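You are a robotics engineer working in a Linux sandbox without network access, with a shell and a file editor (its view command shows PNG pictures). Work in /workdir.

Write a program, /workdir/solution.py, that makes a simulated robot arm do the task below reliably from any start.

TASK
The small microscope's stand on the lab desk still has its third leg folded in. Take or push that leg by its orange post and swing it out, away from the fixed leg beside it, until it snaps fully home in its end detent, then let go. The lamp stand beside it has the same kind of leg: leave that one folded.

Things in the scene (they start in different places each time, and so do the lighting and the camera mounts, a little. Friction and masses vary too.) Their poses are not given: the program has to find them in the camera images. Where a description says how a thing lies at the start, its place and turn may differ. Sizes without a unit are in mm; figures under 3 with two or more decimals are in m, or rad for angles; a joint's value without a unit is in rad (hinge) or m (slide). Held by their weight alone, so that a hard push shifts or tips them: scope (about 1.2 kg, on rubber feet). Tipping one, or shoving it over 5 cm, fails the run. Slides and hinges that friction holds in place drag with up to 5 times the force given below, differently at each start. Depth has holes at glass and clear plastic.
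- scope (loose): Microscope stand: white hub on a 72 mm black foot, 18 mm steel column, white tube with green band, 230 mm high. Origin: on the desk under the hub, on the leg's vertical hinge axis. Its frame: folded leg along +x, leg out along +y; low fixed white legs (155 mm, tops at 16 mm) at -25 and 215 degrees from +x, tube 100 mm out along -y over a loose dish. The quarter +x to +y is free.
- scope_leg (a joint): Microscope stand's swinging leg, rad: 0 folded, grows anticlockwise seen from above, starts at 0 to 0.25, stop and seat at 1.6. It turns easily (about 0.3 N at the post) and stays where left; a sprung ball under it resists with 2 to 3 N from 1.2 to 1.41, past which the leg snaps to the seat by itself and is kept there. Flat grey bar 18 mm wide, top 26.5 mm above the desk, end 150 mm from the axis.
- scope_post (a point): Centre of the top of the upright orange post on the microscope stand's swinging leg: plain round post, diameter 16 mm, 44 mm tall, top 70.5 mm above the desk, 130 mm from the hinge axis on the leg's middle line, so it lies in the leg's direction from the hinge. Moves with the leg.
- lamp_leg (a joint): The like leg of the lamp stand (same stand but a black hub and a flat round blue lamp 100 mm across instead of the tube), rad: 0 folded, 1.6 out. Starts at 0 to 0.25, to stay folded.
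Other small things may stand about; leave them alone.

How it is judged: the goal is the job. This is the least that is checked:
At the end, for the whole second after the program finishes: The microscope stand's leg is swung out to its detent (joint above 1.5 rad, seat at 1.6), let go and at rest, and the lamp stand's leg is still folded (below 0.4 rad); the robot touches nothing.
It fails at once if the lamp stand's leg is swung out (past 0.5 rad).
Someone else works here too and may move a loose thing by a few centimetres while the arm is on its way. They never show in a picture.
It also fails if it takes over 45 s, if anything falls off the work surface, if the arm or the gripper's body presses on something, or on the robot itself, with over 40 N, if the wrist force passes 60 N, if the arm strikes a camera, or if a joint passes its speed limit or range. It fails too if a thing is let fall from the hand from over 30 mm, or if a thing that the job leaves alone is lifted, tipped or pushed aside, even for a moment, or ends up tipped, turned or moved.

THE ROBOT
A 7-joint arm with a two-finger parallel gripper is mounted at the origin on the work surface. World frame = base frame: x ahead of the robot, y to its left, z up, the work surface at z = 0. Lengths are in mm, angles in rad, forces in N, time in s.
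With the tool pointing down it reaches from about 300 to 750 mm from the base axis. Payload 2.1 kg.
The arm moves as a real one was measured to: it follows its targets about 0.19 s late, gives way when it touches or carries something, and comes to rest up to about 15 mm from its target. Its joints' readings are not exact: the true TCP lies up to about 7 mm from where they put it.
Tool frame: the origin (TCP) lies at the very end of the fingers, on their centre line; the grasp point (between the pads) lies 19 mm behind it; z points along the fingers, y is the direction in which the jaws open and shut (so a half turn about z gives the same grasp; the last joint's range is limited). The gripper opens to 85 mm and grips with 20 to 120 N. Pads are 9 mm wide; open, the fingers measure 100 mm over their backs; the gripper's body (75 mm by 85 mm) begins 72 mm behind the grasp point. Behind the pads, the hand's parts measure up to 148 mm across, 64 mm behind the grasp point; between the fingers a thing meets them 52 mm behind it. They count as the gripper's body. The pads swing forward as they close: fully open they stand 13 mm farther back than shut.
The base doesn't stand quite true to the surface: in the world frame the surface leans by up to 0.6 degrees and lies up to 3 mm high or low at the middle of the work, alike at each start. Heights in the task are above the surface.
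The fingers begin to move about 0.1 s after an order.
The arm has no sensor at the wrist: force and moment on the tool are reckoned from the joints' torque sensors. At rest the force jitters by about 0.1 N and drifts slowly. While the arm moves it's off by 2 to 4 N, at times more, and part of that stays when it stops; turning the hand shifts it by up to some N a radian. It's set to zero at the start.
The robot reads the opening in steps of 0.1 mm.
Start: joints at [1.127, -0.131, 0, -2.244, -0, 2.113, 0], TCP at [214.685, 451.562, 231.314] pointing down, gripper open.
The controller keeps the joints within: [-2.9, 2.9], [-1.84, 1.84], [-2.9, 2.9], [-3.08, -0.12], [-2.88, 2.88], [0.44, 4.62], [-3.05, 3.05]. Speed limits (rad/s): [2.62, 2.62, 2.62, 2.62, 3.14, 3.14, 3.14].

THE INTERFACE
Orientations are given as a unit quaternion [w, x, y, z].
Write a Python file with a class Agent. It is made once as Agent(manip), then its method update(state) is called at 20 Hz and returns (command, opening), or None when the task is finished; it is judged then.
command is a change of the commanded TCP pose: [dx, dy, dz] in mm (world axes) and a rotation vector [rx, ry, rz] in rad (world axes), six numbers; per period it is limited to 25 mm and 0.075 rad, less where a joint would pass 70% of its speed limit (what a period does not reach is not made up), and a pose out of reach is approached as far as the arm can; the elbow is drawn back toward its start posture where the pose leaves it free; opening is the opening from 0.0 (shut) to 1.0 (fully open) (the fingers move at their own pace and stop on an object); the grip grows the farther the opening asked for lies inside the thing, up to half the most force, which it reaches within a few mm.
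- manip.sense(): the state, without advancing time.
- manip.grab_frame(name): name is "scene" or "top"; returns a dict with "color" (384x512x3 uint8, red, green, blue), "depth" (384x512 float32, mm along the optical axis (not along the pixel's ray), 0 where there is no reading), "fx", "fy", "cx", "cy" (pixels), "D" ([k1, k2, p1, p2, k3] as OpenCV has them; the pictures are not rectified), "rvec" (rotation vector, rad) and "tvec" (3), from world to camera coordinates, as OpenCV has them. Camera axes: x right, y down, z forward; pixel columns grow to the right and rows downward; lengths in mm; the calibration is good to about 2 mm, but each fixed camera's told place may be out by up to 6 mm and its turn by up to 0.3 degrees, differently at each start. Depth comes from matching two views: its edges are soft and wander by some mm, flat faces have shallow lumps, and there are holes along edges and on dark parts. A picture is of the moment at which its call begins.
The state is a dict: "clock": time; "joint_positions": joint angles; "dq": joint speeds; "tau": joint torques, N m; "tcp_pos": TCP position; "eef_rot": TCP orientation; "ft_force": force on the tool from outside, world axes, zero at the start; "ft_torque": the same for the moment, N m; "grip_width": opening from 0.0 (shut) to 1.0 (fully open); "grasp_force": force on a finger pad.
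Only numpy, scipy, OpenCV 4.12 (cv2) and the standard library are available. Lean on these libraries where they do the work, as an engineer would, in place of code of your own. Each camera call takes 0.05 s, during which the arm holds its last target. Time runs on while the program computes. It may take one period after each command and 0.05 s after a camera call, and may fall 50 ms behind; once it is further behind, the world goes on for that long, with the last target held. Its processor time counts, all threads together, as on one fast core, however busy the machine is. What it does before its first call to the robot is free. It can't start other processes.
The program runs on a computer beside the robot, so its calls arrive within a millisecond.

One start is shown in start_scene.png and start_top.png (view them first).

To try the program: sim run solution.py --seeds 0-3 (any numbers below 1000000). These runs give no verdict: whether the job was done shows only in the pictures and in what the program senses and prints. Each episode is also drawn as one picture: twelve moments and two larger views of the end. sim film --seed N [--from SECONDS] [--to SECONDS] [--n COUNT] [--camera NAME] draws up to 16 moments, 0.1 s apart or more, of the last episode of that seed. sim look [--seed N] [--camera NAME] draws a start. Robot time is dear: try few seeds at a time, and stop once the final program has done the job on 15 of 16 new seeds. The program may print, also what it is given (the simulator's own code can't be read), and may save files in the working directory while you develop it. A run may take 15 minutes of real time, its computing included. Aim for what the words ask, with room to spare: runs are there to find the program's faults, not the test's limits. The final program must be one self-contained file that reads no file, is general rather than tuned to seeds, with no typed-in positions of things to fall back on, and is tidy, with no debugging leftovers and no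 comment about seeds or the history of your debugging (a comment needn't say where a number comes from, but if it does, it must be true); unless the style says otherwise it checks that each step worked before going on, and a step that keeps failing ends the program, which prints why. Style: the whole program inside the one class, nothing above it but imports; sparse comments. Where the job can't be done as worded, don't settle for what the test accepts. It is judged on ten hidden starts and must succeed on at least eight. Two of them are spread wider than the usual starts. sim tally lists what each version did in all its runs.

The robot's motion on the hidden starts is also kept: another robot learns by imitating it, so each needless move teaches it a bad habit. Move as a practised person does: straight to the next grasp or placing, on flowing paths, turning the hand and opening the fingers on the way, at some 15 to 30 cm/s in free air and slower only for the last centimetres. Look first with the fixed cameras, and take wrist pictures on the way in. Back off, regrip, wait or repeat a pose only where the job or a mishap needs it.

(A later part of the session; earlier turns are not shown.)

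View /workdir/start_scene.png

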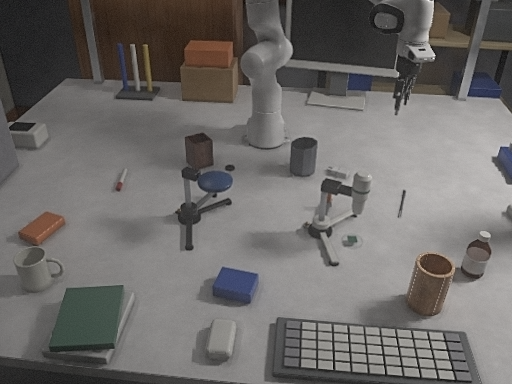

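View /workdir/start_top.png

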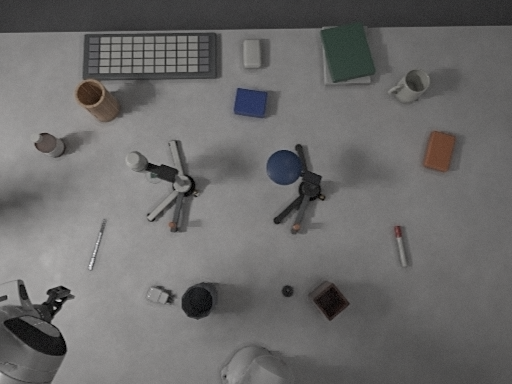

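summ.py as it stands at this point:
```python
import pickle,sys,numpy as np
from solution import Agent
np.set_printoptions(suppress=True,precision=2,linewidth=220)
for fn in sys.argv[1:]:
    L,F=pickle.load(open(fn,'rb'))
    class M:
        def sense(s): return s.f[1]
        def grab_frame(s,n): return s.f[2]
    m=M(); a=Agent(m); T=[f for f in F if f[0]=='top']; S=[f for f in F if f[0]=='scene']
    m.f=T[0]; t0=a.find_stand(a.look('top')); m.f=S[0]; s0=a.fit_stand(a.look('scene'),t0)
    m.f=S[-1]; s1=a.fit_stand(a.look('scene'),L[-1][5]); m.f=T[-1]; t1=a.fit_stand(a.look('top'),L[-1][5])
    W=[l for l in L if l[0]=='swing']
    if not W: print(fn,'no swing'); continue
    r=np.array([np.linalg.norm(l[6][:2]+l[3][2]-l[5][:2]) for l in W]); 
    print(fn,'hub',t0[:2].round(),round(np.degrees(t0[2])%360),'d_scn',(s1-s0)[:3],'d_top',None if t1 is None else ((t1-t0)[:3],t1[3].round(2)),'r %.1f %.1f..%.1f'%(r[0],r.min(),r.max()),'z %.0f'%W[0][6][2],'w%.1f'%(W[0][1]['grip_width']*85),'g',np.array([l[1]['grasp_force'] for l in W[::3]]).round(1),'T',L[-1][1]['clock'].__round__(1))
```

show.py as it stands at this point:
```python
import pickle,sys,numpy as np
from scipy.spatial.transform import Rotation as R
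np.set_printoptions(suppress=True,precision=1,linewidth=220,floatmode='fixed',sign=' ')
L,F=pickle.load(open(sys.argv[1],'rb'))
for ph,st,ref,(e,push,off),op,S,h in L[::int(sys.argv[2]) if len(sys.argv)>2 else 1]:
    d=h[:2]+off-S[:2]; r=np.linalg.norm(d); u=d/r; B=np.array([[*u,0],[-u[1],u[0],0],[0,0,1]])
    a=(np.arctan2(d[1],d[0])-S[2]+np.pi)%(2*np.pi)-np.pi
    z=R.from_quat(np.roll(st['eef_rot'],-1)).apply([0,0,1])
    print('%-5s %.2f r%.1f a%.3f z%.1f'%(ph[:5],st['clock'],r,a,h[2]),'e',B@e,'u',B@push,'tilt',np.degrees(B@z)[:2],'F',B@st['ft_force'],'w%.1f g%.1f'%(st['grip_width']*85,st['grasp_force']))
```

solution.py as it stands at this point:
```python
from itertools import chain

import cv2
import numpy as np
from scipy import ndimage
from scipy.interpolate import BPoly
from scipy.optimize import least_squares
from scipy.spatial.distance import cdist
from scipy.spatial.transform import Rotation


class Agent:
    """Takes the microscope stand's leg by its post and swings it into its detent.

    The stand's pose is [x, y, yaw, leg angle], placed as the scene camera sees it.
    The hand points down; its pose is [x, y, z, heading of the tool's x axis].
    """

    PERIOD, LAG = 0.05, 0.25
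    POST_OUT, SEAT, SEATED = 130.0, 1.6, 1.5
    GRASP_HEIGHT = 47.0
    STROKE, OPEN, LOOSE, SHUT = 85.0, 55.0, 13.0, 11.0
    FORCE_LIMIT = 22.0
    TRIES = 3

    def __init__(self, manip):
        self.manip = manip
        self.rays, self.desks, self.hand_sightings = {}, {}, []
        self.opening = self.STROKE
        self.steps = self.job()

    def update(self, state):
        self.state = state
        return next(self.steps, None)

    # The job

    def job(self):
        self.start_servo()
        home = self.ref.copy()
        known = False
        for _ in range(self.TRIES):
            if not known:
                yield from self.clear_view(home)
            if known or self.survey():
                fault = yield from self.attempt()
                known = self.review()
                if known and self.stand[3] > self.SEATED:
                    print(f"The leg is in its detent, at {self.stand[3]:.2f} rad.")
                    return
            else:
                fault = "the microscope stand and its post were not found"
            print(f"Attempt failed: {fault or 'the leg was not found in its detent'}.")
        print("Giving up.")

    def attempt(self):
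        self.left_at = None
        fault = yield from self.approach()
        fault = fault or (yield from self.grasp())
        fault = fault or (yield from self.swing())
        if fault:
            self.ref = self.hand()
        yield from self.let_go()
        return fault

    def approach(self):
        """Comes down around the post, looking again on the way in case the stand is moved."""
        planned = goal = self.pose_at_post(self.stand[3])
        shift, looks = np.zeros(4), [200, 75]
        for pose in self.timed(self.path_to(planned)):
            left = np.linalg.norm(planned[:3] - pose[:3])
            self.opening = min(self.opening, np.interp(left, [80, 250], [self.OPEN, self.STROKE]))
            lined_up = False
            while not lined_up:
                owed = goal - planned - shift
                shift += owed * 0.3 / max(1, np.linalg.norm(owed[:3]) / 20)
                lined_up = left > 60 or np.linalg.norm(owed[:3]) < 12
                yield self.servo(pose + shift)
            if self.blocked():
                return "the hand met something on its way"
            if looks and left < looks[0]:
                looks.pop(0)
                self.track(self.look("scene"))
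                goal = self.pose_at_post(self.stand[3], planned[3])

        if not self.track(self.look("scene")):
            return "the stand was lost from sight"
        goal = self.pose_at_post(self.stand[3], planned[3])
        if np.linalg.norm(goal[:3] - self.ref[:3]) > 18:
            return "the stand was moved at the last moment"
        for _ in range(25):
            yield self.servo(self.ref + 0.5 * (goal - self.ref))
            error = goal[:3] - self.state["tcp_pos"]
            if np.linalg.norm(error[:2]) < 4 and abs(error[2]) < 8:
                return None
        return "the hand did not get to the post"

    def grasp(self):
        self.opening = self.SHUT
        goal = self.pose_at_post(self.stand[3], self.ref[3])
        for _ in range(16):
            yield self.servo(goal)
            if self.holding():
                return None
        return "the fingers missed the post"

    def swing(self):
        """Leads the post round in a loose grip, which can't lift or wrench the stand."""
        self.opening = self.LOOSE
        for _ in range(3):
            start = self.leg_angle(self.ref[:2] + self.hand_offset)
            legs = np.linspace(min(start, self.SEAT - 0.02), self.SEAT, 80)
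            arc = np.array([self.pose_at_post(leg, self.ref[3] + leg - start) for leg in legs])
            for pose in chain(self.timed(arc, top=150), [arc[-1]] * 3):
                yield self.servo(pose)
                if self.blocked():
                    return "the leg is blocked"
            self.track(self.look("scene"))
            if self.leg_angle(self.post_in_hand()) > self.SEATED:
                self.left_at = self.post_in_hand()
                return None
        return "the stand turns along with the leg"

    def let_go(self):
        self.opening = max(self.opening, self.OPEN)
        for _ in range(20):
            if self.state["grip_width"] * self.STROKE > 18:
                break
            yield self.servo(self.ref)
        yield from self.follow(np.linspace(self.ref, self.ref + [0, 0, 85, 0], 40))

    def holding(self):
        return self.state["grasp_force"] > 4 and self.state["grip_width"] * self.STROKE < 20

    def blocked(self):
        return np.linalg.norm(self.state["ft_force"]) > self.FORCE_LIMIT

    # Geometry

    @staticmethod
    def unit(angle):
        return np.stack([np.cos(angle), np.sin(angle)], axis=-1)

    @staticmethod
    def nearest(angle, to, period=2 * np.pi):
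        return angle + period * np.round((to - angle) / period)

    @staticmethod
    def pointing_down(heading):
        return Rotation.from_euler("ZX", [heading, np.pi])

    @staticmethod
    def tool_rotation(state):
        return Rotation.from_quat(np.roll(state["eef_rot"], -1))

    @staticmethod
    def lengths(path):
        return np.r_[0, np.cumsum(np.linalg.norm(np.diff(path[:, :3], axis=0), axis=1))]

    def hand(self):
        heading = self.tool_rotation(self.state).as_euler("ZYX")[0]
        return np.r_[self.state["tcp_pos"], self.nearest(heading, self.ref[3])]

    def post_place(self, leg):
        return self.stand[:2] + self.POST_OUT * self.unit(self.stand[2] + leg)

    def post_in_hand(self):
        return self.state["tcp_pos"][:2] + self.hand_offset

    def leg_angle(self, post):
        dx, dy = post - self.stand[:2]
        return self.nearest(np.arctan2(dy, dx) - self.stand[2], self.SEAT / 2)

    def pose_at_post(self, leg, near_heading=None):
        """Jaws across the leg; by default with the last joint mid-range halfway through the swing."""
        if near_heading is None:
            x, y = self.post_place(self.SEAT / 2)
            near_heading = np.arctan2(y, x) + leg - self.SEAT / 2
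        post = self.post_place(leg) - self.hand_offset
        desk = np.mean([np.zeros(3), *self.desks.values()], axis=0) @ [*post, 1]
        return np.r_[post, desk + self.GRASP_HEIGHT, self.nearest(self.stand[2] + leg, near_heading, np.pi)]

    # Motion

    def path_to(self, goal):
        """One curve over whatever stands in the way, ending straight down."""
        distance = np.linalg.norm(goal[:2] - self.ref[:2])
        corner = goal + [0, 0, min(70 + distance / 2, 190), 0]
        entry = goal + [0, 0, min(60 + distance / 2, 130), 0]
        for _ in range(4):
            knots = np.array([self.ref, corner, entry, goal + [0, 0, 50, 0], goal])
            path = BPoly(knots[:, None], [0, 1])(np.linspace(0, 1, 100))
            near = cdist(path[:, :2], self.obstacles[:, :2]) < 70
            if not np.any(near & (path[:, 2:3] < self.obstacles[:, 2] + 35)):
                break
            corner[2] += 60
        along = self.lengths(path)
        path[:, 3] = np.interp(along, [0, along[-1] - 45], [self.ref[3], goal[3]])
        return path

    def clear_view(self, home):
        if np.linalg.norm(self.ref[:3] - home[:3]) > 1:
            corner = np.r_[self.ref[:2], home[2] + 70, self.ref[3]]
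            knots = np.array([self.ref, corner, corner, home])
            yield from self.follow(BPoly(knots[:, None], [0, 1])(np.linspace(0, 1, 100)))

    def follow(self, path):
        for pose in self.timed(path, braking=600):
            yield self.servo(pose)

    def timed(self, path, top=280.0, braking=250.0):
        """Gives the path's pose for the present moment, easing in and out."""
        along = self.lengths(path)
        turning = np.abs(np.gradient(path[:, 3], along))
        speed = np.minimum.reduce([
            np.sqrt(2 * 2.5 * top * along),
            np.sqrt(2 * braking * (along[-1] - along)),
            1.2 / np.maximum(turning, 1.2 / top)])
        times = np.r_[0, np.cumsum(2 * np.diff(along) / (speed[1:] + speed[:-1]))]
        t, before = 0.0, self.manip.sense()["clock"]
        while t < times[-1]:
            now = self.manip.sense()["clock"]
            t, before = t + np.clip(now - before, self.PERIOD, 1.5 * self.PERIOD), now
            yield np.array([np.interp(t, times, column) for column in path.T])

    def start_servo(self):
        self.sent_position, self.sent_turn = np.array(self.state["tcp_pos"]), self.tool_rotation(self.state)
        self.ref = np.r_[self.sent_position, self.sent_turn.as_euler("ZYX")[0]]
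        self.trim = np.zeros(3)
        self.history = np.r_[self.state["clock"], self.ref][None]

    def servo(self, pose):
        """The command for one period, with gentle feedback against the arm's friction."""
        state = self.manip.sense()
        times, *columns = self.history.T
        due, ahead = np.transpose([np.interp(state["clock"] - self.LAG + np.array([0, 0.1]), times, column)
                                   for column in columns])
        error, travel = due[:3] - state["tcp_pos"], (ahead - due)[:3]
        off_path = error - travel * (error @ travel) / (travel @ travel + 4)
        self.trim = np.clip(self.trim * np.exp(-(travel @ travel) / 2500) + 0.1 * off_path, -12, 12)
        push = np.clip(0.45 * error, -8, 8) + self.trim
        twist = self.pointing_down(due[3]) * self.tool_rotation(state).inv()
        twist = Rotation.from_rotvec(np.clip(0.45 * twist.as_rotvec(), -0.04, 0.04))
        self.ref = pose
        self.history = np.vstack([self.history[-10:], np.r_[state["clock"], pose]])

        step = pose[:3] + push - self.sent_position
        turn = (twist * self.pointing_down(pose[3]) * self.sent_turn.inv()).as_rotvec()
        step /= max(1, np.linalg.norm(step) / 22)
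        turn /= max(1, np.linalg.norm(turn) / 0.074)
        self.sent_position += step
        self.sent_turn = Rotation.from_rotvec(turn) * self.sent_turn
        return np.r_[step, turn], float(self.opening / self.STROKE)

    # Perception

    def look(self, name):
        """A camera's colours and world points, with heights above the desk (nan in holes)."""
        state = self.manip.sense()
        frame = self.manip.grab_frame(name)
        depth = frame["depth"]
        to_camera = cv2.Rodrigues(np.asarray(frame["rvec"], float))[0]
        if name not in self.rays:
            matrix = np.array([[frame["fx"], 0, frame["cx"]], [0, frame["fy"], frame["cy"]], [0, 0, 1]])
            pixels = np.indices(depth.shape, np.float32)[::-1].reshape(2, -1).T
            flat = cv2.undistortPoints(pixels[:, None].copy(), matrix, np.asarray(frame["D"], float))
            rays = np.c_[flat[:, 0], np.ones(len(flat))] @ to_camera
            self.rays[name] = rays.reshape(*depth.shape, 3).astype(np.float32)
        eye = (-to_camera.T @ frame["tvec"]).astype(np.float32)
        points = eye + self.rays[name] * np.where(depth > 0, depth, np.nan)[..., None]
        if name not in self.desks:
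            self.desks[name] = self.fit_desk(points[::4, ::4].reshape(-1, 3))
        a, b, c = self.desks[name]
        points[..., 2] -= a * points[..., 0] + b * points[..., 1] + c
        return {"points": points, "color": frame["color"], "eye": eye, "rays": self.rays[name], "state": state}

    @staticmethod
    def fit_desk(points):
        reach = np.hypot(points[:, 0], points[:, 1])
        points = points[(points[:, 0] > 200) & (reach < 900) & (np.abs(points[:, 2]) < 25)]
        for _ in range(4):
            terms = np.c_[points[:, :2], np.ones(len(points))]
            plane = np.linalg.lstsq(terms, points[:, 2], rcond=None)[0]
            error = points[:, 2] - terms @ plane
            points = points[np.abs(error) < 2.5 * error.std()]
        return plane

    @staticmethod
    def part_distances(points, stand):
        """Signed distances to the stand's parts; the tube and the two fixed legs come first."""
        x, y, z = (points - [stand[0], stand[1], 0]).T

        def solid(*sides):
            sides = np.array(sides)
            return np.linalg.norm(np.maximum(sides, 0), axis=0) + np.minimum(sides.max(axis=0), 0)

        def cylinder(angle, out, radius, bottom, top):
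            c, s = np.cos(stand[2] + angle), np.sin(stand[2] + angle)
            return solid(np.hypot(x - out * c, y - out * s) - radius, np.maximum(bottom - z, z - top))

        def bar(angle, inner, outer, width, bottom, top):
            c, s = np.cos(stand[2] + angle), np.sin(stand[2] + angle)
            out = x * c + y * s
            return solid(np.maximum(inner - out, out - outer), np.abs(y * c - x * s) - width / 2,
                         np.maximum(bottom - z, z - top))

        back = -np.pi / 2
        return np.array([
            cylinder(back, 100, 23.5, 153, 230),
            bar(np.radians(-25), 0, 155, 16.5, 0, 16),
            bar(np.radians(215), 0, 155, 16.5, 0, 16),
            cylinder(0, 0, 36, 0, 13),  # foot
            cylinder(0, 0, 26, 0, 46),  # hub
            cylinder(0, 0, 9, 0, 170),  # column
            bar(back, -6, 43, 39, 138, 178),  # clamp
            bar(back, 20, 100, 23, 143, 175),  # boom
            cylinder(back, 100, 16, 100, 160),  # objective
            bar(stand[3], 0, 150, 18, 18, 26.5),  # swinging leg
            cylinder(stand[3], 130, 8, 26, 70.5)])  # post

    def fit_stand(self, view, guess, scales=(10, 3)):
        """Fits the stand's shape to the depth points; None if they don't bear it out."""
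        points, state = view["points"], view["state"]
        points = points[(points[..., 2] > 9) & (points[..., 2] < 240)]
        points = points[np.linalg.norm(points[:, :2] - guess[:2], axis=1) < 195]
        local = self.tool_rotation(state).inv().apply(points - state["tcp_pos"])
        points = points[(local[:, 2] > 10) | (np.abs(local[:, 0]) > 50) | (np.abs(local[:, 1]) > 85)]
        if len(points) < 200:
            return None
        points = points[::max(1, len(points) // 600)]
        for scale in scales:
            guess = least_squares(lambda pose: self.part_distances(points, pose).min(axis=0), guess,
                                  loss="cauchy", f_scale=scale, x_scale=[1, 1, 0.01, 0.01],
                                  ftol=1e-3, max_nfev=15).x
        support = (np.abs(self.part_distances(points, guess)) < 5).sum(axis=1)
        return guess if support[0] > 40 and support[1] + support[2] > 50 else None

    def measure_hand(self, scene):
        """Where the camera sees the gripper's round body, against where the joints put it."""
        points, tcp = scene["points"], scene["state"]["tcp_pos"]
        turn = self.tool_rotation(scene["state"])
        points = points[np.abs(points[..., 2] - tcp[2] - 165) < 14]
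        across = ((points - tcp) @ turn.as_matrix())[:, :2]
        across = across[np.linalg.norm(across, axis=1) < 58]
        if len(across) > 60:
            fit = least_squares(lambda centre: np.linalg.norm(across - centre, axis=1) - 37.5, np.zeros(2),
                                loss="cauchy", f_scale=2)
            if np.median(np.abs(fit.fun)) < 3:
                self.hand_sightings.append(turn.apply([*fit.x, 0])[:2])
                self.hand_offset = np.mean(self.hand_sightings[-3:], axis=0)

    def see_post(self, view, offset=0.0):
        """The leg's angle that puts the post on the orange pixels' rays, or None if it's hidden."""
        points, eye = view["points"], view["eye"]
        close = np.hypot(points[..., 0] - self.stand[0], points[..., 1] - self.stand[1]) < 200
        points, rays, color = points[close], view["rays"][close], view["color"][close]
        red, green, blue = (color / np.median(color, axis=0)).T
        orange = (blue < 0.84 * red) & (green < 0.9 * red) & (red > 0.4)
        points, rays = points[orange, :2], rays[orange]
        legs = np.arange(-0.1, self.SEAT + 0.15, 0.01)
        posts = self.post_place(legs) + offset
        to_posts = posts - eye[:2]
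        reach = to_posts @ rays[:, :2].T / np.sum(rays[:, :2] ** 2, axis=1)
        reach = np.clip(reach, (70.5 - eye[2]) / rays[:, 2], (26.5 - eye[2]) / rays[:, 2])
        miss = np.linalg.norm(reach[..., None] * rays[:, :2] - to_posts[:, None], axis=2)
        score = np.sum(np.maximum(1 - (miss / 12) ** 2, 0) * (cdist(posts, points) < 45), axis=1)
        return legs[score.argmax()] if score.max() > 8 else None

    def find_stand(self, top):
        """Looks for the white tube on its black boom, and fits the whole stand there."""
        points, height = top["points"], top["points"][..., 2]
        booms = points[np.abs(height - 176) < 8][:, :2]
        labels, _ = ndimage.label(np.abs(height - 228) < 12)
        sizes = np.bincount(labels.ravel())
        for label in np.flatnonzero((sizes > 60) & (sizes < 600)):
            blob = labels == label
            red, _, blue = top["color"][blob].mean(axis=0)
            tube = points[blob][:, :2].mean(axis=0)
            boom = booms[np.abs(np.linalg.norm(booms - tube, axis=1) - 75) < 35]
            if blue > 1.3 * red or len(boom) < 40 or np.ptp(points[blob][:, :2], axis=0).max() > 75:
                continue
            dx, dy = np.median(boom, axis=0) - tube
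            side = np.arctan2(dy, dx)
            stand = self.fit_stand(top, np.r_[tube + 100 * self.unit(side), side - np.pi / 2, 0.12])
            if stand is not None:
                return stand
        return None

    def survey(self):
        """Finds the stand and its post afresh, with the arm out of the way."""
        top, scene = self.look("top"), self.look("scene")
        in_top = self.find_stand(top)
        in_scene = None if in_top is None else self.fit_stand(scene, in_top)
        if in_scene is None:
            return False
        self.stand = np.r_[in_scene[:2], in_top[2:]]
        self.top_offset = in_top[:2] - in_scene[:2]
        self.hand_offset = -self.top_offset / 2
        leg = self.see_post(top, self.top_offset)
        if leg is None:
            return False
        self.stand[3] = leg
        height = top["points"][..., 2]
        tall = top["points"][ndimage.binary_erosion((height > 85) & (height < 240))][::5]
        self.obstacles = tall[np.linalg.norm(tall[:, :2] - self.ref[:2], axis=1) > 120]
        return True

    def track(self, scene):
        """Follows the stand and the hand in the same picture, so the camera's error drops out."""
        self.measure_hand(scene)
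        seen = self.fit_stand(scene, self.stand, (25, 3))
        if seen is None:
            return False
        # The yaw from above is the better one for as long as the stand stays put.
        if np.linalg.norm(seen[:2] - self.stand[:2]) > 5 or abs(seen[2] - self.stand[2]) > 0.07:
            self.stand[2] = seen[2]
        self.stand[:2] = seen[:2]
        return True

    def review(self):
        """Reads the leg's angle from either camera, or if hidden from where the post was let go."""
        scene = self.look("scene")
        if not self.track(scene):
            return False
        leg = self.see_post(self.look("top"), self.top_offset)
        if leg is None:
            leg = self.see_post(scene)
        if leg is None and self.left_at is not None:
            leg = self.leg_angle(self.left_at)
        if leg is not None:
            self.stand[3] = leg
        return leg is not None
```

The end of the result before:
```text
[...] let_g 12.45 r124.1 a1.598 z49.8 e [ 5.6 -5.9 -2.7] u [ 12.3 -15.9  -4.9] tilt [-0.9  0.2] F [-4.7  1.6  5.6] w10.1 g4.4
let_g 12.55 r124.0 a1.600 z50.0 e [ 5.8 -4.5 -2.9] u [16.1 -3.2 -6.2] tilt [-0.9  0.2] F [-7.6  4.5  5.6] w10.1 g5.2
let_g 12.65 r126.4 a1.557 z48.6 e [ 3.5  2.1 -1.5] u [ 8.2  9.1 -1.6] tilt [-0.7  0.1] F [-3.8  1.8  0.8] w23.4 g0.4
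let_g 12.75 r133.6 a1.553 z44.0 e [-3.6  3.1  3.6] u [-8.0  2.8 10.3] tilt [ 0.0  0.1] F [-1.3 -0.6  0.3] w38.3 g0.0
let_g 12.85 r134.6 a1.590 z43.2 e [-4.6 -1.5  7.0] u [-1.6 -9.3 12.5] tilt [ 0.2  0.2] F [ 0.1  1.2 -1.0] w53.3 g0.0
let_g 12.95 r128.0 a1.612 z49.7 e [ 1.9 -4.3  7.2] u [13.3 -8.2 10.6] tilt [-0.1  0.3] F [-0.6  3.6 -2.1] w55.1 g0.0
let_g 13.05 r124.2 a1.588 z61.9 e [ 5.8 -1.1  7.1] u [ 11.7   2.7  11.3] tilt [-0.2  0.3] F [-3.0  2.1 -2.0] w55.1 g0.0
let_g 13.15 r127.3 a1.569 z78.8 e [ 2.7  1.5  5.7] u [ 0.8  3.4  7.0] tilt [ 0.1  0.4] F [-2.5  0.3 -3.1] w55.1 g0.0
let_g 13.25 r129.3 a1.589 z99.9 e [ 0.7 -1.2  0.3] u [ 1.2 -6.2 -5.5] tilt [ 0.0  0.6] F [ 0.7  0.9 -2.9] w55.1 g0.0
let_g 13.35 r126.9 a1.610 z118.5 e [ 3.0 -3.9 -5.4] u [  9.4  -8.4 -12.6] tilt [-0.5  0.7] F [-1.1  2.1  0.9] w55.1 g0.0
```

```bash
cd /workdir; sed -i 's/s.error.copy()/s.trim.copy()/' wrap.txt; sed -i "s/'e',B@e/'trim',B@e/" show.py
cat solution.py wrap.txt > dev.py; sim run dev.py --seeds 0-3 | grep -v "fit [a-]\|hand \[\|drawn" | tee o.txt; python summ.py $(grep -o 'data/r.*pkl' o.txt); python show.py data/r_15221.pkl 2 | sed -n 18,65p
```

```text
seed 0: ran (7.75 s)
  peaks (forces smoothed over 0.04 s; joint_speed as a share of its limit): {'wrist_N': 9.48, 'joint_speed': 0.43}
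  printed:
      post top 0.019999999999999934 None
    fit swing scn 5.45 [580.017 298.258  -4.297   1.488] 29ms
    fit review scn 6.4 [579.559 298.389  -4.305   1.559] 30ms
      post top None 1.592
      post scn 1.589999999999999 1.592
    The leg is in its detent, at 1.59 rad.
    data/r_15221.pkl
seed 1: ran (8.2 s)
  peaks (forces smoothed over 0.04 s; joint_speed as a share of its limit): {'wrist_N': 13.97, 'joint_speed': 0.47}
  printed:
      post top 0.18999999999999986 None
    fit swing scn 5.9 [ 581.877 -163.203   -3.83     1.537] 34ms
    fit review scn 6.85 [ 582.364 -163.045   -3.826    1.596] 39ms
      post top None 1.575
      post scn 1.629999999999999 1.575
    The leg is in its detent, at 1.63 rad.
    data/r_06460.pkl
seed 2: ran (7.4 s)
  peaks (forces smoothed over 0.04 s; joint_speed as a share of its limit): {'wrist_N': 11.27, 'joint_speed': 0.47}
  printed:
      post top 0.17999999999999985 None
    fit swing scn 5.1 [477.081  98.975  -4.166   1.517] 37ms
    fit review scn 6.05 [479.016 101.021  -4.172   1.59 ] 30ms
      post top None 1.589
      post scn 1.589999999999999 1.589
    The leg is in its detent, at 1.59 rad.
    data/r_26216.pkl
seed 3: ran (8.3 s)
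  peaks (forces smoothed over 0.04 s; joint_speed as a share of its limit): {'wrist_N': 6.85, 'joint_speed': 0.45}
  printed:
      post top 0.1599999999999999 None
    fit swing scn 6.0 [ 558.81  -165.304   -3.5      1.616] 24ms
    fit review scn 6.95 [ 559.314 -164.873   -3.498    1.602] 27ms
      post top None 1.595
      post scn 1.629999999999999 1.595
    The leg is in its detent, at 1.63 rad.
    data/r_04162.pkl
4 run
data/r_15221.pkl hub [591. 301.] 112 d_scn [ 2.07 -1.59  0.01] d_top (array([ 1.98, -2.65,  0.03]), np.float64(1.69)) r 131.4 131.4..133.4 z 50 w12.9 g [48.5 42.4 41.8 41.1 40.9 40.8 41.8 41.9 42.  42.1 42.3 42.4 42.1 42.1] T 6.3
data/r_06460.pkl hub [ 575. -155.] 140 d_scn [ 3.19 -0.76  0.03] d_top (array([ 3.2 , -0.72,  0.04]), np.float64(-3.77)) r 129.8 129.7..134.2 z 44 w13.1 g [60.5 56.9 57.  57.2 57.2 56.2 56.3 56.1 55.9 56.1 56.1 56.  56.1] T 6.8
data/r_26216.pkl hub [486.  95.] 121 d_scn [3.6  1.71 0.01] d_top (array([3.74, 1.87, 0.01]), np.float64(-3.47)) r 129.7 129.6..135.6 z 46 w13.0 g [57.5 52.1 52.1 52.3 52.4 52.4 52.5 52.6 52.7 52.9 52.6 52.5 52.5] T 6.0
data/r_04162.pkl hub [ 564. -167.] 161 d_scn [-0.67 -0.05  0.01] d_top (array([-0.95,  0.05, -0.  ]), np.float64(-5.17)) r 128.9 128.7..132.0 z 46 w13.0 g [59.1 54.1 53.6 52.9 52.8 52.7 52.7 52.7 52.8 52.9 53.  53.1 53.1] T 6.9
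appro 1.85 r151.4 a0.297 z192.0 trim [ 2.4 -2.6  0.1] u [ 4.1 -5.2  0.4] tilt [-0.6 -0.2] F [-5.2  1.0  0.3] w64.2 g0.0
appro 1.95 r140.9 a0.239 z178.5 trim [ 2.7 -3.0  0.4] u [ 4.4 -6.7  0.6] tilt [-0.6  0.4] F [-4.2 -0.1 -0.3] w60.9 g0.0
appro 2.05 r133.6 a0.183 z162.2 trim [ 2.8 -3.4  0.5] u [ 4.3 -6.9  0.5] tilt [-0.6  0.6] F [-6.5  0.7  0.6] w57.4 g0.0
appro 2.20 r128.9 a0.105 z133.6 trim [ 2.9 -3.6  0.5] u [ 4.3 -6.4  0.3] tilt [-0.7  0.6] F [-4.0  1.4 -0.1] w55.1 g0.0
appro 2.30 r128.7 a0.078 z115.8 trim [ 3.0 -4.0  0.5] u [ 3.9 -6.1  1.0] tilt [-0.7  0.6] F [-4.6  1.2  0.1] w55.1 g0.0
appro 2.40 r128.4 a0.061 z98.9 trim [ 2.9 -4.1  0.5] u [ 3.6 -6.0  1.7] tilt [-0.7  0.6] F [-5.3  1.4 -0.8] w55.1 g0.0
appro 2.50 r127.5 a0.050 z84.3 trim [ 3.0 -4.3  0.5] u [ 4.1 -5.9  1.6] tilt [-1.0  0.6] F [-6.4  1.4 -1.5] w55.1 g0.0
appro 2.60 r126.5 a0.042 z72.8 trim [ 3.4 -4.5  0.4] u [ 4.9 -5.7  1.2] tilt [-1.1  0.6] F [-6.2  1.3 -0.7] w55.1 g0.0
appro 2.70 r126.5 a0.037 z63.8 trim [ 3.9 -4.7  0.4] u [ 5.5 -5.7  0.9] tilt [-1.1  0.6] F [-6.3  2.3 -1.0] w55.1 g0.0
appro 2.80 r127.2 a0.035 z57.0 trim [ 4.4 -5.0  0.4] u [ 5.7 -5.9  0.7] tilt [-0.9  0.6] F [-6.6  1.8 -0.1] w55.1 g0.0
grasp 2.95 r130.7 a0.038 z50.9 trim [ 4.7 -5.4  0.5] u [ 5.3 -6.3  0.8] tilt [-0.6  0.7] F [-6.4  0.5  0.8] w55.1 g0.0
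grasp 3.05 r131.3 a0.038 z49.7 trim [ 4.9 -5.8  0.6] u [ 5.1 -6.8  0.9] tilt [-0.5  0.7] F [-6.4 -0.1 -0.6] w55.1 g0.0
grasp 3.15 r131.3 a0.036 z49.7 trim [ 4.8 -6.2  0.8] u [ 4.7 -7.1  1.0] tilt [-0.3  0.7] F [-7.1  0.5 -1.1] w41.6 g0.0
grasp 3.25 r131.2 a0.032 z49.9 trim [ 4.6 -6.5  0.8] u [ 4.1 -7.2  1.0] tilt [-0.1  0.7] F [-7.1  0.8  0.1] w26.7 g0.0
swing 3.35 r131.4 a0.025 z50.3 trim [ 4.4 -6.7  0.8] u [ 3.8 -7.0  0.8] tilt [ 0.1  0.6] F [-6.8  3.2  2.1] w12.9 g48.5
swing 3.45 r131.5 a0.023 z50.4 trim [ 4.1 -6.7  0.8] u [ 3.4 -6.9  0.8] tilt [ 0.2  0.6] F [-6.9  3.9  1.6] w12.3 g58.6
swing 3.55 r131.5 a0.024 z50.2 trim [ 3.8 -6.8  0.8] u [ 3.1 -7.0  0.9] tilt [ 0.2  0.7] F [-6.0  4.0  3.0] w13.1 g42.1
swing 3.65 r131.5 a0.024 z50.2 trim [ 3.4 -6.7  0.8] u [ 2.7 -5.9  0.9] tilt [ 0.0  0.6] F [-7.1  3.5  1.8] w13.1 g41.8
swing 3.75 r131.6 a0.028 z50.0 trim [ 3.0 -6.3  0.8] u [ 2.2 -3.3  0.9] tilt [-0.2  0.5] F [-6.1  2.6  2.7] w13.1 g41.4
swing 3.85 r131.6 a0.069 z49.9 trim [ 2.2 -5.6  0.8] u [ 1.3 -0.9  0.9] tilt [-0.1  0.6] F [-6.3  3.6  6.2] w13.1 g40.9
swing 3.95 r131.6 a0.154 z49.9 trim [ 1.4 -4.8  0.7] u [ 0.4  0.8  0.8] tilt [ 0.2  0.7] F [-4.7  3.5  5.3] w13.1 g40.9
swing 4.05 r131.7 a0.266 z49.8 trim [ 0.7 -4.1  0.6] u [-0.4  1.8  0.8] tilt [ 0.4  0.7] F [-2.5  2.7  4.2] w13.1 g40.8
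swing 4.15 r131.9 a0.390 z49.7 trim [ 0.0 -3.4  0.6] u [-1.1  1.9  0.8] tilt [ 0.6  0.7] F [-0.5  1.8  5.0] w13.1 g41.3
swing 4.25 r132.0 a0.518 z49.6 trim [-0.5 -2.8  0.6] u [-1.6  1.8  0.8] tilt [ 0.8  0.7] F [-1.9  1.8  5.2] w13.1 g41.8
swing 4.35 r132.2 a0.644 z49.5 trim [-1.0 -2.3  0.6] u [-2.1  1.7  0.8] tilt [ 1.0  0.6] F [ 0.3  3.9  2.9] w13.1 g41.9
swing 4.45 r132.4 a0.769 z49.5 trim [-1.4 -1.8  0.6] u [-2.5  1.6  0.7] tilt [ 1.2  0.6] F [ 1.2  2.6  4.3] w13.1 g41.9
swing 4.55 r132.6 a0.893 z49.4 trim [-1.7 -1.4  0.6] u [-2.9  1.6  0.7] tilt [ 1.3  0.5] F [ 3.2  1.4  4.6] w13.1 g42.0
swing 4.65 r132.8 a1.016 z49.4 trim [-2.0 -1.0  0.5] u [-3.3  1.5  0.7] tilt [ 1.5  0.5] F [ 4.0  1.6  4.6] w13.1 g42.1
swing 4.75 r133.1 a1.140 z49.4 trim [-2.3 -0.6  0.5] u [-3.7  1.3  0.7] tilt [ 1.6  0.4] F [ 4.4  1.7  4.3] w13.1 g42.1
swing 4.85 r133.4 a1.261 z49.4 trim [-2.6 -0.3  0.5] u [-4.1  1.3  0.7] tilt [ 1.7  0.2] F [ 5.4  0.4  4.8] w13.1 g42.3
swing 4.95 r132.0 a1.361 z49.4 trim [-2.8 -0.0  0.5] u [-3.7  1.6  0.7] tilt [ 1.5 -0.1] F [ 4.6 -0.3  4.6] w13.1 g42.5
swing 5.05 r132.2 a1.450 z49.5 trim [-3.0  0.2  0.6] u [-4.0  1.3  0.6] tilt [ 1.5 -0.1] F [ 3.6  0.0  4.0] w13.1 g42.2
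swing 5.15 r132.5 a1.523 z49.5 trim [-3.4  0.4  0.6] u [-4.5  0.9  0.7] tilt [ 1.5 -0.1] F [ 5.9  0.2  5.1] w13.1 g42.1
swing 5.25 r132.7 a1.570 z49.5 trim [-3.9  0.6  0.6] u [-5.1  0.7  0.7] tilt [ 1.5 -0.2] F [ 5.2  1.3  4.0] w13.1 g42.1
swing 5.35 r132.7 a1.592 z49.5 trim [-4.4  0.7  0.7] u [-5.6  0.6  0.7] tilt [ 1.5 -0.2] F [ 4.7 -0.1  4.4] w13.1 g42.2
let_g 5.50 r134.0 a1.591 z49.5 trim [-4.9  0.7  0.7] u [-6.2  0.8  0.8] tilt [ 1.5 -0.2] F [ 5.3  1.3  4.6] w13.1 g42.3
let_g 5.60 r133.2 a1.591 z49.6 trim [-5.4  0.8  0.7] u [-6.3  0.9  0.8] tilt [ 1.4 -0.2] F [ 0.1  0.2 -1.0] w19.1 g0.0
let_g 5.70 r129.0 a1.588 z50.7 trim [-5.1  0.9  0.6] u [-4.1  1.2  0.2] tilt [ 0.5 -0.2] F [-0.2  2.3 -1.7] w34.0 g0.0
let_g 5.80 r127.9 a1.587 z51.0 trim [-4.4  1.0  0.5] u [-2.9  1.3 -0.1] tilt [ 0.3 -0.3] F [-0.5  1.7 -1.0] w49.0 g0.0
let_g 5.90 r127.6 a1.587 z51.6 trim [-3.5  1.1  0.5] u [-1.8  1.4  1.2] tilt [ 0.3 -0.3] F [-0.2  2.4 -1.6] w54.9 g0.0
let_g 6.00 r126.0 a1.587 z56.6 trim [-1.9  1.0  0.4] u [ 0.5  1.4  3.6] tilt [-0.0 -0.2] F [-1.7  0.8 -3.6] w55.1 g0.0
let_g 6.10 r125.3 a1.591 z70.0 trim [-0.3  0.8  0.3] u [ 2.5  0.9  5.4] tilt [ 0.1 -0.1] F [-1.3  0.2 -3.6] w55.1 g0.0
let_g 6.20 r124.5 a1.596 z90.9 trim [ 1.1  0.6  0.2] u [ 4.1  0.3  5.7] tilt [ 0.0  0.0] F [-2.4  2.4 -2.1] w55.1 g0.0
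let_g 6.30 r124.6 a1.602 z112.8 trim [ 2.3  0.3  0.3] u [ 5.3 -0.3  3.3] tilt [-0.2  0.2] F [-1.2  0.5 -0.5] w55.1 g0.0
```

```bash
cd /workdir; sed -i 's/85.0, 55.0, 13.0, 11.0/85.0, 55.0, 16.5, 12.0/' solution.py
cat solution.py wrap.txt > dev.py; sim run dev.py --seeds 0-3 | grep -v "fit [a-]\|hand \[\|drawn" | tee o.txt; python summ.py $(grep -o 'data/r.*pkl' o.txt); python show.py data/r_15221.pkl 2 | sed -n 28,60p;  python show.py data/r_06460.pkl 2 | sed -n 33,63p
```

```text
seed 0: ran (14.05 s)
  peaks (forces smoothed over 0.04 s; joint_speed as a share of its limit): {'wrist_N': 5.86, 'joint_speed': 0.42}
  printed:
      post top 0.019999999999999934 None
    fit swing scn 5.45 [582.529 283.259  -4.168   1.198] 31ms
    fit swing scn 6.35 [589.577 265.709  -4.005   1.207] 49ms
    fit swing scn 7.3 [596.059 249.039  -3.848   1.236] 32ms
    fit review scn 8.25 [596.027 249.171  -3.851   1.212] 33ms
      post top None None
      post scn 1.2399999999999993 None
    Attempt failed: the stand turns along with the leg.
    fit swing scn 10.85 [606.7   238.816  -3.719   1.293] 25ms
    fit swing scn 11.75 [606.653 239.312  -3.714   1.593] 24ms
    fit review scn 12.7 [607.014 238.488  -3.708   1.583] 25ms
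      post top None 1.623
      post scn 1.5699999999999992 1.623
    The leg is in its detent, at 1.57 rad.
    data/r_15221.pkl
seed 1: ran (8.2 s)
  peaks (forces smoothed over 0.04 s; joint_speed as a share of its limit): {'wrist_N': 7.9, 'joint_speed': 0.47}
  printed:
      post top 0.18999999999999986 None
    fit swing scn 5.9 [ 581.309 -163.452   -3.845    1.536] 30ms
    fit review scn 6.85 [ 581.172 -162.708   -3.854    1.608] 36ms
      post top None 1.569
      post scn 1.619999999999999 1.569
    The leg is in its detent, at 1.62 rad.
    data/r_06460.pkl
seed 2: ran (9.2 s)
  peaks (forces smoothed over 0.04 s; joint_speed as a share of its limit): {'wrist_N': 4.06, 'joint_speed': 0.46}
  printed:
      post top 0.17999999999999985 None
    fit swing scn 5.1 [481.037  82.911  -4.023   1.21 ] 28ms
    fit swing scn 6.0 [488.766  68.292  -3.875   1.258] 31ms
    fit swing scn 6.9 [487.921  67.219  -3.865   0.583] 23ms
    fit review scn 7.85 [487.609  68.127  -3.87    2.56 ] 31ms
      post top None 1.635
      post scn 1.589999999999999 1.635
    The leg is in its detent, at 1.59 rad.
    data/r_26216.pkl
seed 3: ran (8.3 s)
  peaks (forces smoothed over 0.04 s; joint_speed as a share of its limit): {'wrist_N': 6.61, 'joint_speed': 0.45}
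  printed:
      post top 0.1599999999999999 None
    fit swing scn 6.0 [ 558.941 -165.189   -3.501    1.626] 30ms
    fit review scn 6.95 [ 559.97  -165.202   -3.5      7.883] 33ms
      post top None 1.612
      post scn 1.609999999999999 1.612
    The leg is in its detent, at 1.61 rad.
    data/r_04162.pkl
4 run
data/r_15221.pkl hub [591. 301.] 112 d_scn [ 29.35 -61.19   0.61] d_top None r 131.4 125.6..134.4 z 50 w13.3 g [39.6  0.1  0.1  0.5  0.9  1.2  1.   0.8  0.8  0.8  0.8  1.   0.9  0.9  0.9  0.9  1.   0.9  1.   0.9  0.9  1.   0.9  0.9  0.9  0.9 49.7  0.   0.6  1.2  1.4  1.6  0.7  1.4  1.4  1.   0.3  0.2] T 12.7
data/r_06460.pkl hub [ 575. -155.] 140 d_scn [ 2.3  -1.13  0.01] d_top (array([ 2.85, -1.84,  0.03]), np.float64(-3.57)) r 129.8 126.0..133.0 z 44 w13.4 g [50.7  0.   0.6  0.7  0.9  0.8  0.7  0.8  0.8  1.3  1.4  0.7  0.2] T 6.8
data/r_26216.pkl hub [486.  95.] 121 d_scn [ 11.94 -30.17   0.3 ] d_top (array([ 10.86, -28.59,   0.3 ]), np.float64(1.61)) r 129.7 127.1..132.0 z 46 w13.4 g [47.3  0.1  0.5  0.6  0.8  0.8  0.8  0.7  0.7  0.7  1.   1.   1.   1.   1.   1.   1.   1.3  1.6  1.3  1.1  1.   0.5  0. ] T 7.8
data/r_04162.pkl hub [ 564. -167.] 161 d_scn [-0.04 -0.33  0.01] d_top (array([-1.1 , -0.3 , -0.01]), np.float64(-5.11)) r 128.9 124.6..133.5 z 46 w13.4 g [48.7  0.   0.4  0.5  0.5  0.6  0.6  0.6  0.6  0.7  0.9  0.1  0. ] T 6.9
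grasp 2.95 r130.7 a0.038 z50.9 trim [ 4.7 -5.4  0.5] u [ 5.3 -6.3  0.8] tilt [-0.6  0.7] F [-6.4  0.5  0.8] w55.1 g0.0
grasp 3.05 r131.3 a0.038 z49.7 trim [ 4.9 -5.8  0.6] u [ 5.1 -6.8  0.9] tilt [-0.5  0.7] F [-6.4 -0.1 -0.6] w55.1 g0.0
grasp 3.15 r131.3 a0.036 z49.7 trim [ 4.8 -6.2  0.8] u [ 4.7 -7.1  1.0] tilt [-0.3  0.7] F [-7.1  0.5 -1.1] w41.6 g0.0
grasp 3.25 r131.2 a0.032 z49.9 trim [ 4.6 -6.5  0.8] u [ 4.1 -7.2  1.0] tilt [-0.1  0.7] F [-7.1  0.8  0.1] w26.7 g0.0
swing 3.35 r131.4 a0.025 z50.3 trim [ 4.4 -6.7  0.8] u [ 3.8 -7.0  0.8] tilt [ 0.1  0.6] F [-6.9  3.1  1.5] w13.3 g39.6
swing 3.45 r131.5 a0.024 z50.3 trim [ 4.1 -6.8  0.8] u [ 3.4 -7.0  0.8] tilt [ 0.2  0.7] F [-6.9  3.8  1.5] w13.0 g45.7
swing 3.55 r131.5 a0.025 z49.9 trim [ 3.8 -6.8  0.9] u [ 3.1 -7.1  1.0] tilt [ 0.3  0.7] F [-5.5  2.3 -0.0] w16.5 g0.1
swing 3.65 r131.9 a0.026 z49.5 trim [ 3.4 -6.7  1.0] u [ 2.5 -6.0  1.3] tilt [ 0.1  0.7] F [-6.3  1.9 -1.0] w16.5 g0.1
swing 3.75 r133.0 a0.030 z48.1 trim [ 2.7 -6.3  1.2] u [ 1.3 -3.6  2.2] tilt [-0.0  0.5] F [-5.5  0.1 -1.0] w16.5 g0.5
swing 3.85 r133.3 a0.054 z45.9 trim [ 1.8 -5.7  1.8] u [ 0.1 -0.1  3.8] tilt [-0.0  0.2] F [-5.7 -0.1  1.9] w16.5 g0.6
swing 3.95 r132.7 a0.119 z44.4 trim [ 1.0 -4.8  2.6] u [-0.7  2.9  5.2] tilt [ 0.1  0.1] F [-3.8 -1.0  0.7] w16.5 g0.9
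swing 4.05 r132.5 a0.223 z44.4 trim [ 0.4 -4.0  3.3] u [-1.3  4.3  5.8] tilt [ 0.4  0.2] F [-1.7 -1.9 -2.3] w16.5 g1.2
swing 4.15 r132.6 a0.352 z44.4 trim [-0.2 -3.3  3.8] u [-1.8  4.2  6.4] tilt [ 0.6  0.4] F [-0.7 -2.2 -1.9] w16.5 g1.1
swing 4.25 r131.5 a0.489 z44.4 trim [-0.5 -2.7  4.3] u [-1.6  3.6  6.8] tilt [ 0.7  0.5] F [-3.2 -1.5 -1.8] w16.5 g1.0
swing 4.35 r129.8 a0.625 z44.7 trim [-0.6 -2.1  4.6] u [-0.7  3.0  7.0] tilt [ 0.8  0.5] F [-2.1  1.1 -3.6] w16.5 g1.0
swing 4.45 r127.5 a0.755 z45.8 trim [-0.2 -1.6  4.7] u [ 0.8  2.7  6.6] tilt [ 0.8  0.4] F [-2.6  0.2 -2.1] w16.5 g0.9
swing 4.55 r125.9 a0.884 z46.9 trim [ 0.5 -1.2  4.6] u [ 2.3  2.3  5.9] tilt [ 0.9  0.3] F [-1.7 -0.5 -2.0] w16.5 g0.8
swing 4.65 r125.7 a1.011 z47.4 trim [ 1.2 -0.9  4.3] u [ 3.1  1.8  5.4] tilt [ 1.0  0.1] F [-1.6  0.2 -2.1] w16.5 g0.8
swing 4.75 r126.3 a1.134 z47.3 trim [ 1.7 -0.8  4.1] u [ 3.3  1.5  5.2] tilt [ 1.0  0.0] F [-1.8  0.7 -1.8] w16.5 g0.8
swing 4.85 r127.0 a1.251 z47.3 trim [ 2.1 -0.8  4.0] u [ 3.4  1.3  5.1] tilt [ 1.0 -0.1] F [-1.3  0.7 -1.9] w16.5 g0.8
swing 4.95 r127.3 a1.355 z47.4 trim [ 2.4 -0.9  4.1] u [ 3.5  1.0  5.1] tilt [ 0.9 -0.3] F [-2.0 -0.6 -3.3] w16.5 g1.0
swing 5.05 r127.4 a1.441 z47.3 trim [ 2.7 -1.0  4.3] u [ 3.8  0.7  5.4] tilt [ 0.8 -0.4] F [-2.3 -0.5 -1.5] w16.5 g1.1
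swing 5.15 r127.7 a1.503 z47.4 trim [ 3.0 -1.0  4.7] u [ 4.0  0.6  5.7] tilt [ 0.7 -0.5] F [-0.5 -0.6 -1.9] w16.5 g0.9
swing 5.25 r128.2 a1.542 z47.4 trim [ 3.4 -0.9  5.1] u [ 4.2  0.9  6.1] tilt [ 0.7 -0.5] F [-1.4  0.1 -2.7] w16.5 g0.9
swing 5.35 r128.4 a1.557 z47.5 trim [ 3.7 -0.4  5.5] u [ 4.4  1.6  6.5] tilt [ 0.7 -0.5] F [-2.4 -1.8 -2.9] w16.5 g0.9
swing 5.50 r127.9 a1.276 z47.9 trim [ 3.8  1.1  5.9] u [ 4.1  3.6  6.7] tilt [ 0.7 -0.4] F [-1.9 -1.2 -2.9] w16.5 g0.9
swing 5.60 r128.1 a1.277 z48.2 trim [ 3.8  2.1  6.2] u [ 4.0  4.5  6.9] tilt [ 0.7 -0.4] F [-1.8 -2.0 -2.5] w16.5 g0.9
swing 5.70 r128.5 a1.292 z48.4 trim [ 4.0  2.5  6.4] u [ 4.6  4.2  7.1] tilt [ 0.7 -0.4] F [-2.2 -0.7 -3.6] w16.5 g0.9
swing 5.80 r128.9 a1.323 z48.4 trim [ 4.2  2.3  6.5] u [ 4.7  3.9  7.1] tilt [ 0.7 -0.3] F [-1.6 -2.8 -3.2] w16.5 g1.0
swing 5.90 r129.3 a1.376 z48.4 trim [ 4.2  2.0  6.3] u [ 4.5  3.9  6.9] tilt [ 0.7 -0.3] F [-0.4 -0.7 -2.1] w16.5 g1.0
swing 6.00 r129.6 a1.445 z48.4 trim [ 4.3  1.7  6.2] u [ 4.4  3.8  6.8] tilt [ 0.7 -0.4] F [-2.5 -2.5 -3.4] w16.5 g1.0
swing 6.10 r129.9 a1.514 z48.4 trim [ 4.3  1.4  6.3] u [ 4.3  2.9  6.9] tilt [ 0.7 -0.5] F [-1.8 -2.6 -3.1] w16.5 g1.0
swing 6.20 r130.4 a1.564 z48.4 trim [ 4.3  1.3  6.5] u [ 4.1  2.2  7.1] tilt [ 0.7 -0.5] F [-2.3  0.1 -2.1] w16.5 g0.9
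appro 3.40 r131.8 a0.196 z50.2 trim [-3.7 -2.0  0.0] u [-4.5 -2.4 -0.0] tilt [ 0.3  0.7] F [ 4.0  0.8  1.7] w55.1 g0.0
grasp 3.55 r132.6 a0.195 z44.1 trim [-4.0 -2.2  0.1] u [-4.8 -2.6  0.4] tilt [ 0.3  0.8] F [ 2.6 -2.4 -0.4] w55.1 g0.0
grasp 3.65 r132.2 a0.196 z42.8 trim [-4.3 -2.4  0.2] u [-4.9 -2.9  0.4] tilt [ 0.4  0.8] F [ 3.3 -1.0 -0.2] w55.1 g0.0
grasp 3.75 r131.2 a0.195 z43.1 trim [-4.5 -2.6  0.3] u [-4.8 -3.0  0.4] tilt [ 0.3  0.7] F [ 3.7 -1.4 -1.3] w41.6 g0.0
grasp 3.85 r130.1 a0.191 z43.7 trim [-4.6 -2.7  0.2] u [-4.6 -2.7  0.1] tilt [ 0.2  0.6] F [ 4.8 -1.2 -1.5] w26.7 g0.0
swing 3.95 r129.8 a0.189 z43.8 trim [-4.5 -2.7  0.2] u [-4.4 -2.6 -0.0] tilt [ 0.2  0.5] F [ 8.5  0.3  6.7] w13.4 g50.7
swing 4.05 r129.9 a0.187 z43.8 trim [-4.5 -2.6  0.1] u [-4.4 -2.4 -0.1] tilt [ 0.3  0.4] F [ 9.3  0.8  6.7] w13.1 g57.2
swing 4.15 r129.9 a0.188 z43.6 trim [-4.5 -2.6  0.0] u [-4.4 -2.4 -0.1] tilt [ 0.3  0.4] F [ 4.9 -0.9 -0.6] w16.5 g0.0
swing 4.25 r129.7 a0.195 z43.4 trim [-4.4 -2.4 -0.0] u [-4.2 -1.8 -0.0] tilt [ 0.3  0.3] F [ 5.3 -1.4  0.5] w16.5 g0.6
swing 4.35 r128.9 a0.220 z43.2 trim [-4.0 -2.2  0.0] u [-3.5 -0.5  0.1] tilt [ 0.4  0.2] F [ 7.3 -2.8 -0.9] w16.5 g0.7
swing 4.45 r127.3 a0.283 z43.1 trim [-3.2 -1.6  0.0] u [-2.0  0.5  0.1] tilt [ 0.4  0.1] F [ 4.2 -2.2 -0.4] w16.5 g0.8
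swing 4.55 r126.0 a0.389 z42.9 trim [-2.0 -1.0  0.1] u [-0.3  0.9  0.3] tilt [ 0.5  0.0] F [ 4.5 -5.3  0.4] w16.5 g0.9
swing 4.65 r126.8 a0.521 z42.8 trim [-1.1 -0.6  0.2] u [ 0.3  0.3  0.3] tilt [ 0.5 -0.1] F [ 1.5 -2.7 -1.1] w16.5 g0.8
swing 4.75 r129.1 a0.651 z43.2 trim [-0.7 -0.4  0.2] u [-0.3 -0.3  0.1] tilt [ 0.3 -0.2] F [ 0.6 -3.0  0.8] w16.5 g0.7
swing 4.85 r131.7 a0.762 z44.2 trim [-0.8 -0.2 -0.0] u [-1.6  0.0 -0.5] tilt [ 0.0 -0.2] F [ 0.8 -1.3  0.2] w16.5 g0.7
swing 4.95 r132.5 a0.864 z45.0 trim [-1.1 -0.2 -0.4] u [-2.3  0.9 -1.2] tilt [-0.3  0.0] F [ 1.3 -2.3 -2.2] w16.5 g0.7
swing 5.05 r132.6 a0.967 z44.7 trim [-1.4 -0.0 -0.6] u [-2.6  1.8 -1.4] tilt [-0.4  0.2] F [ 3.5 -4.3  1.0] w16.5 g0.8
swing 5.15 r132.8 a1.074 z44.8 trim [-1.6  0.1 -0.9] u [-2.9  2.4 -1.7] tilt [-0.3  0.2] F [ 2.7 -4.3  1.1] w16.5 g0.8
swing 5.25 r133.0 a1.185 z44.8 trim [-1.8  0.2 -1.1] u [-3.2  2.7 -1.9] tilt [-0.2  0.2] F [ 2.5 -4.2  0.2] w16.5 g0.8
swing 5.35 r132.8 a1.288 z44.6 trim [-2.0  0.3 -1.3] u [-3.4  3.2 -2.0] tilt [-0.2  0.1] F [ 3.0 -3.2  2.6] w16.5 g1.6
swing 5.45 r131.8 a1.373 z44.7 trim [-2.2  0.5 -1.5] u [-3.1  3.8 -2.3] tilt [-0.2 -0.1] F [ 3.6 -3.8  1.8] w16.5 g1.4
swing 5.55 r130.6 a1.448 z44.1 trim [-2.2  0.7 -1.7] u [-2.5  3.8 -2.2] tilt [-0.3 -0.0] F [ 1.3 -3.2  0.4] w16.5 g0.9
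swing 5.65 r129.0 a1.513 z43.0 trim [-1.9  1.0 -1.7] u [-1.5  3.3 -1.7] tilt [-0.5  0.2] F [ 1.1 -2.9 -0.7] w16.5 g0.5
swing 5.75 r127.2 a1.562 z41.9 trim [-1.4  1.4 -1.6] u [-0.2  2.7 -1.0] tilt [-0.5  0.4] F [ 0.3 -0.7  1.1] w16.5 g0.2
let_g 5.85 r126.8 a1.565 z41.0 trim [-0.6  1.6 -1.2] u [ 1.5  1.8 -0.1] tilt [-0.5  0.4] F [ 0.9 -1.0 -0.0] w16.5 g0.0
let_g 6.00 r126.5 a1.580 z40.8 trim [ 0.4  1.5 -0.7] u [ 2.4  1.2  0.3] tilt [-0.5  0.5] F [ 0.8 -2.7  0.0] w16.5 g0.2
let_g 6.10 r127.1 a1.581 z40.8 trim [ 1.2  1.4 -0.3] u [ 2.9  1.0  0.7] tilt [-0.5  0.4] F [-0.2 -2.3  0.1] w29.9 g0.0
let_g 6.20 r128.3 a1.580 z40.7 trim [ 1.8  1.2  0.1] u [ 3.0  1.0  1.1] tilt [-0.5  0.4] F [ 0.2 -3.1 -0.0] w44.8 g0.0
let_g 6.30 r129.2 a1.583 z41.3 trim [ 2.1  1.1  0.2] u [ 2.9  0.6  1.6] tilt [-0.4  0.3] F [-0.1 -3.3 -1.1] w54.9 g0.0
let_g 6.40 r129.5 a1.590 z45.1 trim [ 2.2  0.6  0.2] u [ 2.8 -0.3  2.8] tilt [-0.4  0.1] F [ 0.5 -2.4 -1.2] w55.1 g0.0
let_g 6.50 r129.0 a1.600 z55.9 trim [ 1.9 -0.1  0.2] u [ 2.8 -1.6  4.2] tilt [-0.4 -0.1] F [-0.1  0.5 -2.1] w55.1 g0.0
```

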